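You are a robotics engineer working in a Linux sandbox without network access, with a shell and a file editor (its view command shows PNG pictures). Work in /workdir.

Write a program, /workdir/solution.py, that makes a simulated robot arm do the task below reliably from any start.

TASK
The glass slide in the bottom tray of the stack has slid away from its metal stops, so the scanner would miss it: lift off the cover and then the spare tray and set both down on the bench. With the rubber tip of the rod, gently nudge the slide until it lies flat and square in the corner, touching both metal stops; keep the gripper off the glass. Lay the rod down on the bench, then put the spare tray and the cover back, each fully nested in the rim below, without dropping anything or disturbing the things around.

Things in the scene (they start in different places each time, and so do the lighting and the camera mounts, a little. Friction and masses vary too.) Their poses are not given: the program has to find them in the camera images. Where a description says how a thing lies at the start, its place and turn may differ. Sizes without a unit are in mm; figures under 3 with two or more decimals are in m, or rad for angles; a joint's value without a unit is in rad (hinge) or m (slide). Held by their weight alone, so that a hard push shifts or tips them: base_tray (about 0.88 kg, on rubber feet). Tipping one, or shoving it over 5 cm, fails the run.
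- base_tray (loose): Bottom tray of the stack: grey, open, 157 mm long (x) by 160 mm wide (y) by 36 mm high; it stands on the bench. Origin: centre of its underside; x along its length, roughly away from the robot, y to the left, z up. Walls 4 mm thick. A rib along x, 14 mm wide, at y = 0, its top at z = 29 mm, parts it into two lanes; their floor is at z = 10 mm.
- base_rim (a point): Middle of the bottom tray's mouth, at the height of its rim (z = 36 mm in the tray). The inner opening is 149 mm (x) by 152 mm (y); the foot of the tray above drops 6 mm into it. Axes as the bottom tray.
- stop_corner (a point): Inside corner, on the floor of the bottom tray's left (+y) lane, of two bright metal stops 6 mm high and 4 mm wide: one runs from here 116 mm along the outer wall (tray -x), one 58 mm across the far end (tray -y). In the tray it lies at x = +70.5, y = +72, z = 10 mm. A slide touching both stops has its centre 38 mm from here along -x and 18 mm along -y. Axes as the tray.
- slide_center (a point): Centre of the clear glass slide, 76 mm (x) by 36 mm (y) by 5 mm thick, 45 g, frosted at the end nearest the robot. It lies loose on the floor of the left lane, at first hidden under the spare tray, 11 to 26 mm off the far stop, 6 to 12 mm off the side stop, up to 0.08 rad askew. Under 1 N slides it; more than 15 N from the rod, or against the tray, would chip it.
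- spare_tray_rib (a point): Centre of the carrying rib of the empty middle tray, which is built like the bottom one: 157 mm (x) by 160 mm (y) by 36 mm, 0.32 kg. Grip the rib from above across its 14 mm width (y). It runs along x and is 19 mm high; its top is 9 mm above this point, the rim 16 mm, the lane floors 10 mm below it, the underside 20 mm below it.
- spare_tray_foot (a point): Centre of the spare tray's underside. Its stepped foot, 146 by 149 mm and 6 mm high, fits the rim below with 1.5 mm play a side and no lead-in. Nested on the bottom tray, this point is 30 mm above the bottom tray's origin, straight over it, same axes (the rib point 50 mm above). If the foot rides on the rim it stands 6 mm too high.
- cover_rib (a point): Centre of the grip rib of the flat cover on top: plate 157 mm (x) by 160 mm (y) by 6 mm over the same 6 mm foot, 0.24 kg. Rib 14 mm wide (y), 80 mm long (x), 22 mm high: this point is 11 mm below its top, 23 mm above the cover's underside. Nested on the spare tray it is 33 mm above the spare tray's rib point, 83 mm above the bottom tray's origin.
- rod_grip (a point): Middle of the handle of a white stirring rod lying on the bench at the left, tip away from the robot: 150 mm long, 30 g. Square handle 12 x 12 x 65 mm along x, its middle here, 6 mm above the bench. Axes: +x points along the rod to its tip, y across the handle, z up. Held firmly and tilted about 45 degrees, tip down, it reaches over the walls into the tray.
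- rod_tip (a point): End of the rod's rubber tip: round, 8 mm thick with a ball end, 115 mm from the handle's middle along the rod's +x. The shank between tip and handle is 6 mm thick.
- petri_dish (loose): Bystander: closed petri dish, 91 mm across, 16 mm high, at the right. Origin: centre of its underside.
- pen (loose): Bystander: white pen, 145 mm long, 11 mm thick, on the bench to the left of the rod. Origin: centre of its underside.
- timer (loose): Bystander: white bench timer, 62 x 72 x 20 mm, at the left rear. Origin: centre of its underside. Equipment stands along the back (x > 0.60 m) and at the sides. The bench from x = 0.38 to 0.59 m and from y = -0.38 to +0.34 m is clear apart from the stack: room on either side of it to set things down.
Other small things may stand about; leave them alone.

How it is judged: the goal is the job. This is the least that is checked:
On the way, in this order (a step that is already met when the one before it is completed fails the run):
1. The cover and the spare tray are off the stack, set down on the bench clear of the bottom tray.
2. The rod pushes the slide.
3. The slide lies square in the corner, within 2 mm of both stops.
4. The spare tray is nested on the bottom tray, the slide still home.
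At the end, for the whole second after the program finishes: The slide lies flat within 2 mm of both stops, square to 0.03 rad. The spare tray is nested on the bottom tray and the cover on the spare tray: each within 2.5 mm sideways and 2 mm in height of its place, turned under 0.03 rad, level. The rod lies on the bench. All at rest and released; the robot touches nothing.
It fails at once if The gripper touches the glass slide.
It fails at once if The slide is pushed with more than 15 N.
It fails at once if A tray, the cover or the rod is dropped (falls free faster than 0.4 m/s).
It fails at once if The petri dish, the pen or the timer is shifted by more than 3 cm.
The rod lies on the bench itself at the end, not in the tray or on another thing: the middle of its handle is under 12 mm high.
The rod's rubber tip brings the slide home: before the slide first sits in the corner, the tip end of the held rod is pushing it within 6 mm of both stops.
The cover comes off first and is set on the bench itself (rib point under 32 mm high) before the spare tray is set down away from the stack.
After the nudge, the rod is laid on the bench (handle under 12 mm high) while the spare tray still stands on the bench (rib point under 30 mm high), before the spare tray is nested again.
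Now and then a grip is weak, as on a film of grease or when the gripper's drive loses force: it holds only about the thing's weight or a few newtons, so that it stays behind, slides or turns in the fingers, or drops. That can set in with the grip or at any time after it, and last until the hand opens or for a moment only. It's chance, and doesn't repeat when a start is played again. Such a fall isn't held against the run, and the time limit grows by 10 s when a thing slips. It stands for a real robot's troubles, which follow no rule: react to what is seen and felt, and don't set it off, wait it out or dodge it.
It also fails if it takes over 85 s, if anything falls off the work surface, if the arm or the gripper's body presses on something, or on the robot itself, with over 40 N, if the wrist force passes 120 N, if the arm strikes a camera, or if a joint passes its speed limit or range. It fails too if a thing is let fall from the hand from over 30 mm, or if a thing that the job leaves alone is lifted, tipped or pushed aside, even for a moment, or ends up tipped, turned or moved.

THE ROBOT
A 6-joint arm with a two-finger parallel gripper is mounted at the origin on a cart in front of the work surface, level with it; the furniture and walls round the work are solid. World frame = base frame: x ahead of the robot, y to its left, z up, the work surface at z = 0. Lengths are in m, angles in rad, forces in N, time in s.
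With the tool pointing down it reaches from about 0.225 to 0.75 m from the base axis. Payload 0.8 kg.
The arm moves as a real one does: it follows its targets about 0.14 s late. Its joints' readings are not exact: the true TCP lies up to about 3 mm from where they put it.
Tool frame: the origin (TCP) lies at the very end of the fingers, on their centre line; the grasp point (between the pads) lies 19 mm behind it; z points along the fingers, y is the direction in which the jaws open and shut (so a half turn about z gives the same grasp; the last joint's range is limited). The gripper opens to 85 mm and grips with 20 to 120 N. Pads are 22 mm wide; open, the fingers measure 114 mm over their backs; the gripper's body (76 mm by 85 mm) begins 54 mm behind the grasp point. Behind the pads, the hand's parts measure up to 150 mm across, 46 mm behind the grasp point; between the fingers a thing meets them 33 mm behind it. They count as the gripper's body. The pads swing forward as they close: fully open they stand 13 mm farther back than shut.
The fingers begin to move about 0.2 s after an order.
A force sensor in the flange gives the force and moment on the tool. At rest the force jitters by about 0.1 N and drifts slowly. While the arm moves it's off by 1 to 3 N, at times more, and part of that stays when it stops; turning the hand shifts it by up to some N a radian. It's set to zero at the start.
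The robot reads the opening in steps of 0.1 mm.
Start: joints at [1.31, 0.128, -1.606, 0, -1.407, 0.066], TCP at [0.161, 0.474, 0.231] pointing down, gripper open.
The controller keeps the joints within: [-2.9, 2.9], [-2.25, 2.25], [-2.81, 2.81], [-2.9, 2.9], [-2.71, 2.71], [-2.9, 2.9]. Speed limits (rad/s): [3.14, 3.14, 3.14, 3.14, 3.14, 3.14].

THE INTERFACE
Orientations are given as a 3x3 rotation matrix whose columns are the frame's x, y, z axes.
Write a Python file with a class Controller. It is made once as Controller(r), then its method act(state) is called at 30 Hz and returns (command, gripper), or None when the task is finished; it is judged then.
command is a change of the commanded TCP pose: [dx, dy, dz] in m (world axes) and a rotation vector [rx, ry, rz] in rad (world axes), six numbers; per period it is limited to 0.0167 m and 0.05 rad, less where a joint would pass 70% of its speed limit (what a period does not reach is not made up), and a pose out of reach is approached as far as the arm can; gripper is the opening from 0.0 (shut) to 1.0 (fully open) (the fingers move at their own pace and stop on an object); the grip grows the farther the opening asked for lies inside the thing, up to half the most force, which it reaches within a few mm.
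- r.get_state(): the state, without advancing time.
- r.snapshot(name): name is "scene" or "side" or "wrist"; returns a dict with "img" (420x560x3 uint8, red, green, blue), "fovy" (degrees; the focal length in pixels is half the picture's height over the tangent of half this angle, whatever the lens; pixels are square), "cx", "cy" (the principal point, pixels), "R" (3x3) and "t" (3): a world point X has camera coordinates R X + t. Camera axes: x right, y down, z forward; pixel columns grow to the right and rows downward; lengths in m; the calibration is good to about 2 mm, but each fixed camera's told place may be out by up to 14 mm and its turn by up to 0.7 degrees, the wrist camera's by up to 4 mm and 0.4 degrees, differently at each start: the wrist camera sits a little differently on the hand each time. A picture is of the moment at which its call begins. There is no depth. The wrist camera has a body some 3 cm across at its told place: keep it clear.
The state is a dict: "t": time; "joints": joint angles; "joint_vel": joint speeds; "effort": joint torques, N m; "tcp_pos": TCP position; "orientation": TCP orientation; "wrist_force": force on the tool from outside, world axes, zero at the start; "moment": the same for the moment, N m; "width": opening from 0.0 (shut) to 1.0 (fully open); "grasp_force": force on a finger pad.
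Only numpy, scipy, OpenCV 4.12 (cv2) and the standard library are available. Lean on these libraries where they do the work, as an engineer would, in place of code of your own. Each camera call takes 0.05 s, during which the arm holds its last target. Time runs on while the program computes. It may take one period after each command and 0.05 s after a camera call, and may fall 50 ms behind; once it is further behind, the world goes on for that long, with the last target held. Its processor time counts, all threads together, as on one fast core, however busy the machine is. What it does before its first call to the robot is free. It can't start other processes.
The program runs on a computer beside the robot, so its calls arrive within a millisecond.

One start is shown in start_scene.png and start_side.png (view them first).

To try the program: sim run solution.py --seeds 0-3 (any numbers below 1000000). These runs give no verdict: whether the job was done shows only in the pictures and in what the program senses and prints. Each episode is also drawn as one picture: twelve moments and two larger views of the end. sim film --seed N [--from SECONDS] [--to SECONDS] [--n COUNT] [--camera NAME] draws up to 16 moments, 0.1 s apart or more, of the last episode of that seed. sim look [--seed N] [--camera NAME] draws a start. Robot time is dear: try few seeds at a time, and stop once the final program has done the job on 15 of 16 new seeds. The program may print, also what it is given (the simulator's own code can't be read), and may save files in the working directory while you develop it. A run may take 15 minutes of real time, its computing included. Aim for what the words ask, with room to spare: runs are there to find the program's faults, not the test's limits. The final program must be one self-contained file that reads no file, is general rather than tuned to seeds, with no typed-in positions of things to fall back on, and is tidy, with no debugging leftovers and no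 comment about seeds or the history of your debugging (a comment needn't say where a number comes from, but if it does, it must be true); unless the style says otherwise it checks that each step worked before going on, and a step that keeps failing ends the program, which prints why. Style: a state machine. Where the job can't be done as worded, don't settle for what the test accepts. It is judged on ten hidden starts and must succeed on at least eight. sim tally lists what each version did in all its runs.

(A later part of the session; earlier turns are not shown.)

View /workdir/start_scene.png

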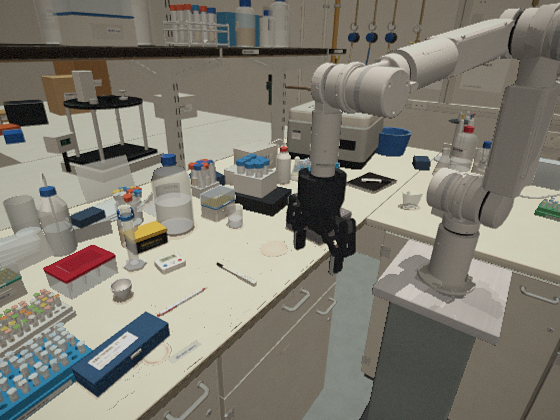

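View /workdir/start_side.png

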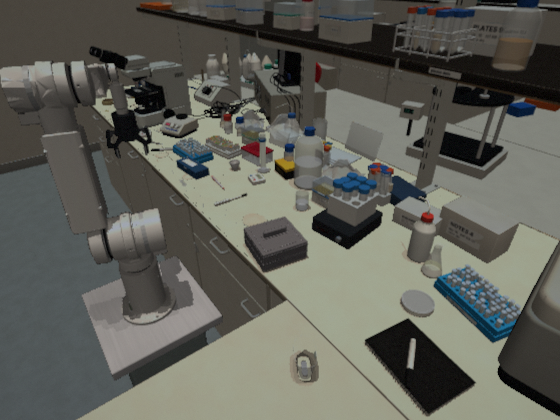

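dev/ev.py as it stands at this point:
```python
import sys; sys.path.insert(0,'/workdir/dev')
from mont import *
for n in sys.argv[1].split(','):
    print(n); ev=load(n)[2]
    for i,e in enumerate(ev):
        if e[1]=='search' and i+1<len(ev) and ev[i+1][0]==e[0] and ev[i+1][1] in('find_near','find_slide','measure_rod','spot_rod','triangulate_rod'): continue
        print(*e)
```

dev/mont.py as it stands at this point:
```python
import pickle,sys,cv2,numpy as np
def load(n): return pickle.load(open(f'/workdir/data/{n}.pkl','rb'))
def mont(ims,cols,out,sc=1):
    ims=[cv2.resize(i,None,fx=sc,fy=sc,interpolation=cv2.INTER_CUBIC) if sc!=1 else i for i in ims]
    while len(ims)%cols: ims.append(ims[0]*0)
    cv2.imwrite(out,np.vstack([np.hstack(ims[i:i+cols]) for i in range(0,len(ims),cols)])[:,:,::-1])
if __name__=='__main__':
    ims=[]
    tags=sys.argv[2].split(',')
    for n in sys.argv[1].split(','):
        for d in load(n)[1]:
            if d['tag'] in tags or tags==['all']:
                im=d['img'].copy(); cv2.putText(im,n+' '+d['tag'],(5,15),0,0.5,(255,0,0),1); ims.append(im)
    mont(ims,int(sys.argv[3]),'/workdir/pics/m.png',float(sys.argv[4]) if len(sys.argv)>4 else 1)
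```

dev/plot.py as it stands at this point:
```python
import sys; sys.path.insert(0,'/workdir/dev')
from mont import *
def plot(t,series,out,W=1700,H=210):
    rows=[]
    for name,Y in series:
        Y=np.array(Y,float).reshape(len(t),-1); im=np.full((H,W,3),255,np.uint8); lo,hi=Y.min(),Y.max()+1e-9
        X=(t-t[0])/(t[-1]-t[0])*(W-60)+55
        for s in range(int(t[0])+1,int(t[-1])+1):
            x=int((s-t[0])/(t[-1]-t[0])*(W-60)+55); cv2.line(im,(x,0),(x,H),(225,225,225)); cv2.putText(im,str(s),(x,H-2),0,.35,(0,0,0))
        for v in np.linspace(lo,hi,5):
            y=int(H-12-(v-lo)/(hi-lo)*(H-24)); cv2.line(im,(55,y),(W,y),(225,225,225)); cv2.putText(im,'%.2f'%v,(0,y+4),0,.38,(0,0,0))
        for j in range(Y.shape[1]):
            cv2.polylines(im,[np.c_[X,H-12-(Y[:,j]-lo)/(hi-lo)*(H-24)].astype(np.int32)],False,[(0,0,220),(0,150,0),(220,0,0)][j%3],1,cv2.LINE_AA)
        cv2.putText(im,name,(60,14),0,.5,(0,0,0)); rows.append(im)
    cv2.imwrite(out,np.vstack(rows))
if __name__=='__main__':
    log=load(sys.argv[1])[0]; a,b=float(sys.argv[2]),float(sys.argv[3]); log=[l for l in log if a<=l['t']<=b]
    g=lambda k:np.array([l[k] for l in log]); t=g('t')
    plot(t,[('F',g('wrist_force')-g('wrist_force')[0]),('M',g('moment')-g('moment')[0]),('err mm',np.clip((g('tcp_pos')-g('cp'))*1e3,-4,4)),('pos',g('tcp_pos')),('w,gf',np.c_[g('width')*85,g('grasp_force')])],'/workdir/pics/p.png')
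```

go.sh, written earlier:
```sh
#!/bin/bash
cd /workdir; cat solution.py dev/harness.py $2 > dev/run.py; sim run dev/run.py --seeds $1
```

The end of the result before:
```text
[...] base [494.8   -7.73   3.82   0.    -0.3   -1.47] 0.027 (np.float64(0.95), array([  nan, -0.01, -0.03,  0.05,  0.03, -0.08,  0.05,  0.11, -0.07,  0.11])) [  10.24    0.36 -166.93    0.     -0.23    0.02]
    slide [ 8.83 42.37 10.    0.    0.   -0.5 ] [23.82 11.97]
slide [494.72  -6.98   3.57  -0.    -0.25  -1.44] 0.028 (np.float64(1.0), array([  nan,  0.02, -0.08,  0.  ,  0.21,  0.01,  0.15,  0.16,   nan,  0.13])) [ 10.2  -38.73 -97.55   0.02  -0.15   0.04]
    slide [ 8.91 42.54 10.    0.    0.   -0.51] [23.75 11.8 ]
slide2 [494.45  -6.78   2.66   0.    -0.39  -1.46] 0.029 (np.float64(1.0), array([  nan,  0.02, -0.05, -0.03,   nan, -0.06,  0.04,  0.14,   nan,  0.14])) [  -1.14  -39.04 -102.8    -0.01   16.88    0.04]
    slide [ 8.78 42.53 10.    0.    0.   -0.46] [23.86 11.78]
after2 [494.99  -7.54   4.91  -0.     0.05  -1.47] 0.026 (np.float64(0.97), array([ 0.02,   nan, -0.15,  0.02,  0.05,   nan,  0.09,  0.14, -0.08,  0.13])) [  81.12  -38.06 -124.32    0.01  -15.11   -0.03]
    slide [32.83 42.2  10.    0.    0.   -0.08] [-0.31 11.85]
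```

```bash
cd /workdir; dev/go.sh 0-1
```

```text
seed 0: ran (57.6 s, 0.13 s of it while the program computed)
  peaks (forces smoothed over 0.04 s; joint_speed as a share of its limit): {'wrist_N': 13.43, 'joint_speed': 0.65}
  printed:
    LOG r48944
    56.2 s: done
      [dev] slide gaps [ 0.05 -0.06] pushes 2
seed 1: ran (57.29 s, 0.12 s of it while the program computed)
  peaks (forces smoothed over 0.04 s; joint_speed as a share of its limit): {'wrist_N': 14.89, 'joint_speed': 0.63}
  printed:
    LOG r8176
    55.9 s: done
      [dev] slide gaps [-0.27 -0.39] pushes 2
seed 0 drawn, picture: /workdir/pics/film_8_0.png
seed 1 drawn, picture: /workdir/pics/film_8_1.png
2 run
```

View /workdir/pics/film_8_1.png

```bash
cd /workdir; python3 dev/ev.py r8176,r48944; python3 dev/mont.py r8176 all 6 0.55; python3 dev/plot.py r8176 22 38; cp pics/p.png pics/p1.png;  python3 dev/plot.py r8176 38 56
```

View /workdir/pics/m.png

View /workdir/pics/p1.png

View /workdir/pics/p.png

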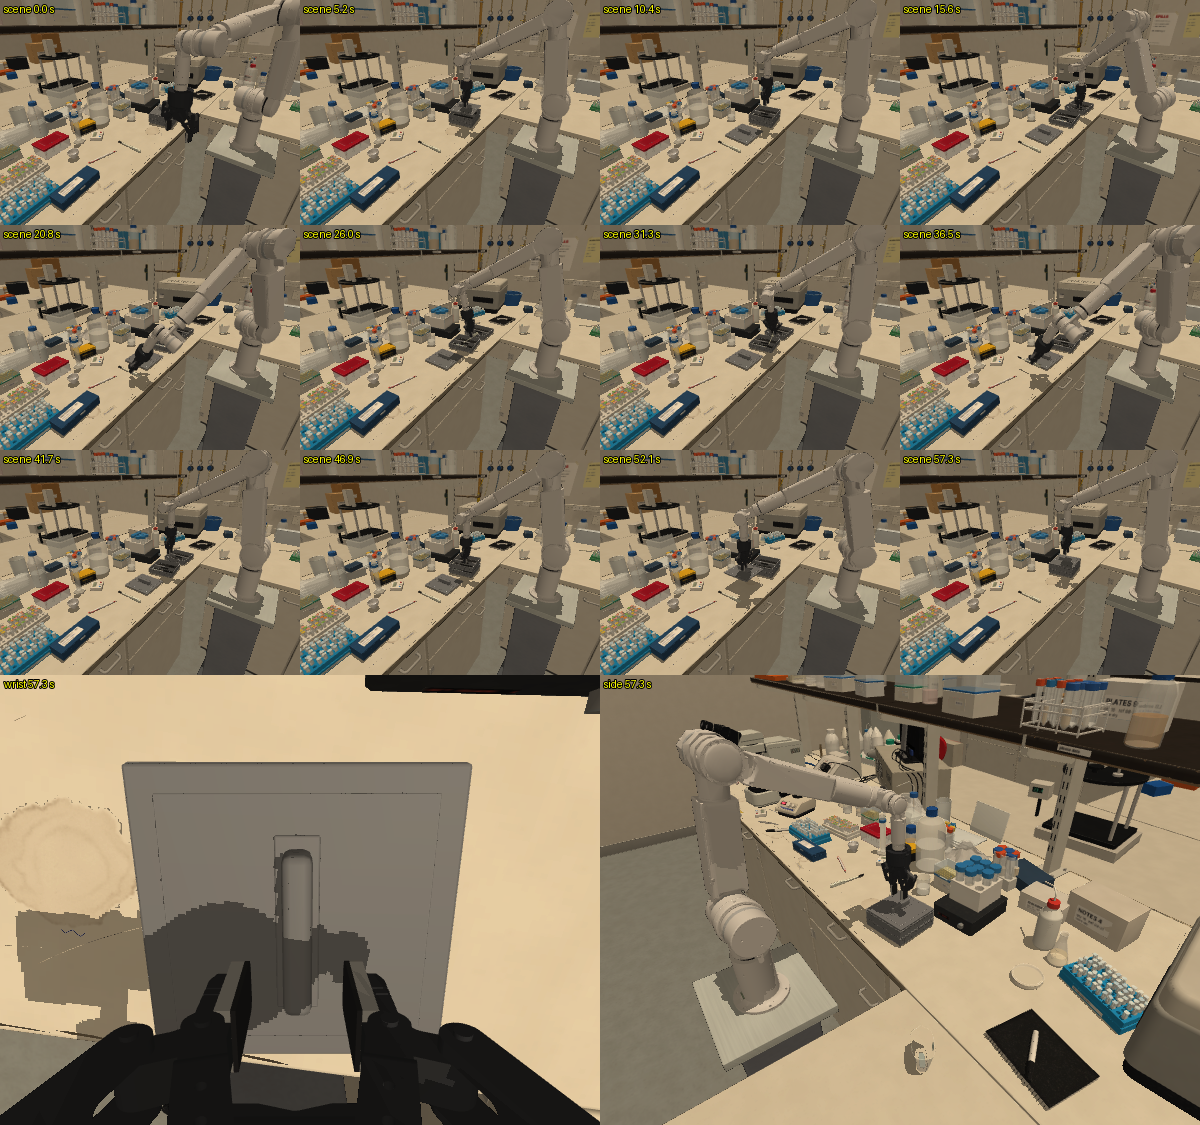

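```text
r8176
0.0 finger_offset -0.0024742550502279276
0.0 STATE SURVEY
2.32 search [478.3, 16.0, 64.1, 0.0, 0.0, 9.3]
2.32 STATE GRIP_PLATE
3.31 find_near [478.6, 15.8, 59.4, -0.0, -0.1, 9.4]
4.62 STATE CARRY_PLATE
5.26 search [478.0, 16.1, 81.3, 0.0, -0.1, 9.4]
6.97 search [485.1, 231.0, 16.6, -0.0, -0.0, 0.0]
6.97 STATE SET_PLATE_DOWN
8.39 STATE CHECK_PLATE
9.06 find_near [484.7, 230.8, -0.8, 0.0, -0.1, -0.0]
9.06 STATE GRIP_PLATE
10.41 find_near [478.3, 15.7, 30.0, 0.0, -0.1, 9.4]
11.93 STATE CARRY_PLATE
12.56 search [478.2, 15.3, 51.0, 0.1, 0.0, 9.4]
14.14 search [484.9, -198.9, 16.2, -0.0, -0.0, 0.0]
14.14 STATE SET_PLATE_DOWN
15.62 STATE CHECK_PLATE
16.36 find_near [485.3, -198.9, -0.3, -0.0, -0.1, 0.0]
16.36 STATE FIND_ROD
19.04 spot_rod [437.6, 372.9, 6.0, 0.0, 0.0, -0.3]
19.04 STATE GRIP_ROD
20.31 measure_rod [438.2, 373.5, 6.0, 0.0, 0.0, -0.4]
22.16 measure_rod [438.1, 372.8, 6.0, 0.0, 0.0, -0.2]
22.16 collar_offset -0.292331107070229
22.91 collar_offset -0.3184130344122866
22.91 STATE INSPECT_SLIDE
24.56 collar_offset -0.044024177257195554
24.56 find_near [477.4, 15.6, 0.8, 0.0, 0.0, 9.3]
24.56 find_slide [12.0, 46.6, 10.0, 0.0, 0.0, -0.4]
24.56 STATE PUSH_SLIDE
27.64 STATE INSPECT_SLIDE
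29.88 collar_offset -0.062014744378088724
29.88 find_near [480.1, 13.2, 0.9, 0.0, 0.0, 9.4]
29.88 find_slide [11.7, 54.4, 10.0, 0.0, 0.0, -0.0]
29.88 STATE PUSH_SLIDE
33.49 STATE INSPECT_SLIDE
34.23 collar_offset -0.0645681875984223
34.23 find_near [480.2, 13.2, 1.0, 0.0, 0.0, 9.3]
34.23 find_slide [32.8, 54.4, 10.0, 0.0, 0.0, -0.0]
34.23 STATE LAY_ROD
38.44 STATE CHECK_ROD
39.21 measure_rod [438.3, 373.4, 6.0, 0.0, 0.0, -0.3]
39.21 STATE MEASURE_SEAT
41.16 find_near [478.6, 15.8, -0.1, 0.0, -0.1, 9.3]
41.16 find_slide [32.6, 53.7, 10.0, 0.0, 0.0, 0.2]
41.16 STATE GRIP_PLATE
42.58 find_near [485.2, -198.9, -0.2, 0.0, 0.0, 0.0]
44.06 STATE CARRY_PLATE
44.89 search [485.4, -199.2, 50.8, -0.0, -0.1, 0.1]
46.31 search [478.4, 15.7, 48.3, 0.0, 0.1, 9.3]
46.31 STATE SET_PLATE_DOWN
47.89 STATE CHECK_PLATE
48.62 find_near [478.5, 15.5, 30.0, 0.0, -0.0, 9.3]
48.62 find_near [478.6, 15.5, 29.9, -0.0, -0.1, 9.4]
48.62 STATE GRIP_PLATE
50.02 find_near [484.7, 230.8, -0.8, 0.0, -0.1, -0.0]
51.34 STATE CARRY_PLATE
52.31 search [484.8, 230.9, 80.9, -0.0, -0.1, 0.1]
53.73 search [478.6, 15.7, 78.7, 0.0, -0.2, 9.4]
53.73 STATE SET_PLATE_DOWN
55.27 STATE CHECK_PLATE
55.94 find_near [478.7, 15.4, 59.4, 0.0, -0.1, 9.4]
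55.94 STATE DONE
r48944
0.0 finger_offset 0.0014359464305235903
0.0 STATE SURVEY
2.32 search [470.6, -42.7, 65.0, 0.0, 0.0, -9.9]
2.32 STATE GRIP_PLATE
3.32 find_near [470.4, -43.0, 59.0, 0.0, -0.1, -9.9]
4.63 STATE CARRY_PLATE
5.27 search [469.6, -43.0, 80.9, -0.0, -0.1, -9.8]
6.98 search [485.1, 172.2, 16.5, -0.0, -0.1, -0.0]
6.98 STATE SET_PLATE_DOWN
8.43 STATE CHECK_PLATE
9.1 find_near [484.7, 172.6, -1.3, 0.0, -0.2, 0.1]
9.1 STATE GRIP_PLATE
10.42 find_near [469.8, -42.8, 29.6, -0.0, 0.1, -9.9]
11.93 STATE CARRY_PLATE
12.57 search [469.5, -43.0, 50.7, 0.0, -0.1, -9.9]
14.18 search [484.8, -257.5, 16.2, 0.0, 0.0, 0.0]
14.18 STATE SET_PLATE_DOWN
15.67 STATE CHECK_PLATE
16.4 find_near [485.1, -257.6, -0.6, 0.0, -0.0, 0.1]
16.4 STATE FIND_ROD
19.32 spot_rod [503.6, 393.6, 6.0, 0.0, 0.0, 0.5]
19.32 STATE GRIP_ROD
20.62 measure_rod [504.5, 393.1, 6.0, 0.0, 0.0, 0.6]
22.47 measure_rod [504.3, 392.4, 6.0, 0.0, 0.0, 0.8]
22.47 collar_offset -0.21958799867372572
23.22 collar_offset -0.2263686120817356
23.22 STATE INSPECT_SLIDE
25.1 collar_offset 0.01320328132036859
25.1 find_near [468.9, -42.6, 0.5, 0.0, 0.0, -9.9]
25.1 find_slide [19.9, 42.1, 10.0, 0.0, 0.0, -3.0]
25.1 STATE PUSH_SLIDE
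28.25 STATE INSPECT_SLIDE
30.48 collar_offset 0.05987522333386072
30.48 find_near [470.4, -46.7, 0.5, 0.0, 0.0, -9.9]
30.48 find_slide [18.8, 54.4, 10.0, 0.0, 0.0, 0.1]
30.48 STATE PUSH_SLIDE
33.83 STATE INSPECT_SLIDE
34.57 collar_offset 0.050608921358858215
34.57 find_near [470.5, -46.7, 0.6, 0.0, 0.0, -10.0]
34.57 find_slide [32.5, 54.3, 10.0, 0.0, 0.0, 0.3]
34.57 STATE LAY_ROD
38.42 STATE CHECK_ROD
39.18 measure_rod [504.5, 394.2, 6.0, 0.0, 0.0, 0.5]
39.18 STATE MEASURE_SEAT
41.4 find_near [470.1, -42.9, -0.4, 0.0, -0.0, -9.9]
41.4 find_slide [32.8, 53.6, 10.0, 0.0, 0.0, 0.3]
41.4 STATE GRIP_PLATE
42.82 find_near [485.2, -257.6, -0.6, 0.0, -0.0, 0.0]
44.3 STATE CARRY_PLATE
45.13 search [485.3, -257.8, 50.6, -0.0, -0.1, 0.1]
46.58 search [470.2, -42.8, 48.1, 0.0, 0.0, -9.9]
46.58 STATE SET_PLATE_DOWN
48.17 STATE CHECK_PLATE
48.9 find_near [470.2, -42.9, 29.6, -0.0, -0.0, -9.9]
48.9 find_near [470.2, -42.9, 29.6, -0.0, 0.0, -9.9]
48.9 STATE GRIP_PLATE
50.3 find_near [484.7, 172.6, -1.3, 0.0, -0.2, 0.0]
51.62 STATE CARRY_PLATE
52.58 search [484.5, 172.3, 80.4, -0.0, -0.2, 0.1]
54.0 search [469.8, -42.6, 78.2, 0.0, 0.0, -10.0]
54.0 STATE SET_PLATE_DOWN
55.58 STATE CHECK_PLATE
56.25 find_near [470.8, -42.9, 59.0, 0.0, -0.2, -9.8]
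56.25 STATE DONE
```

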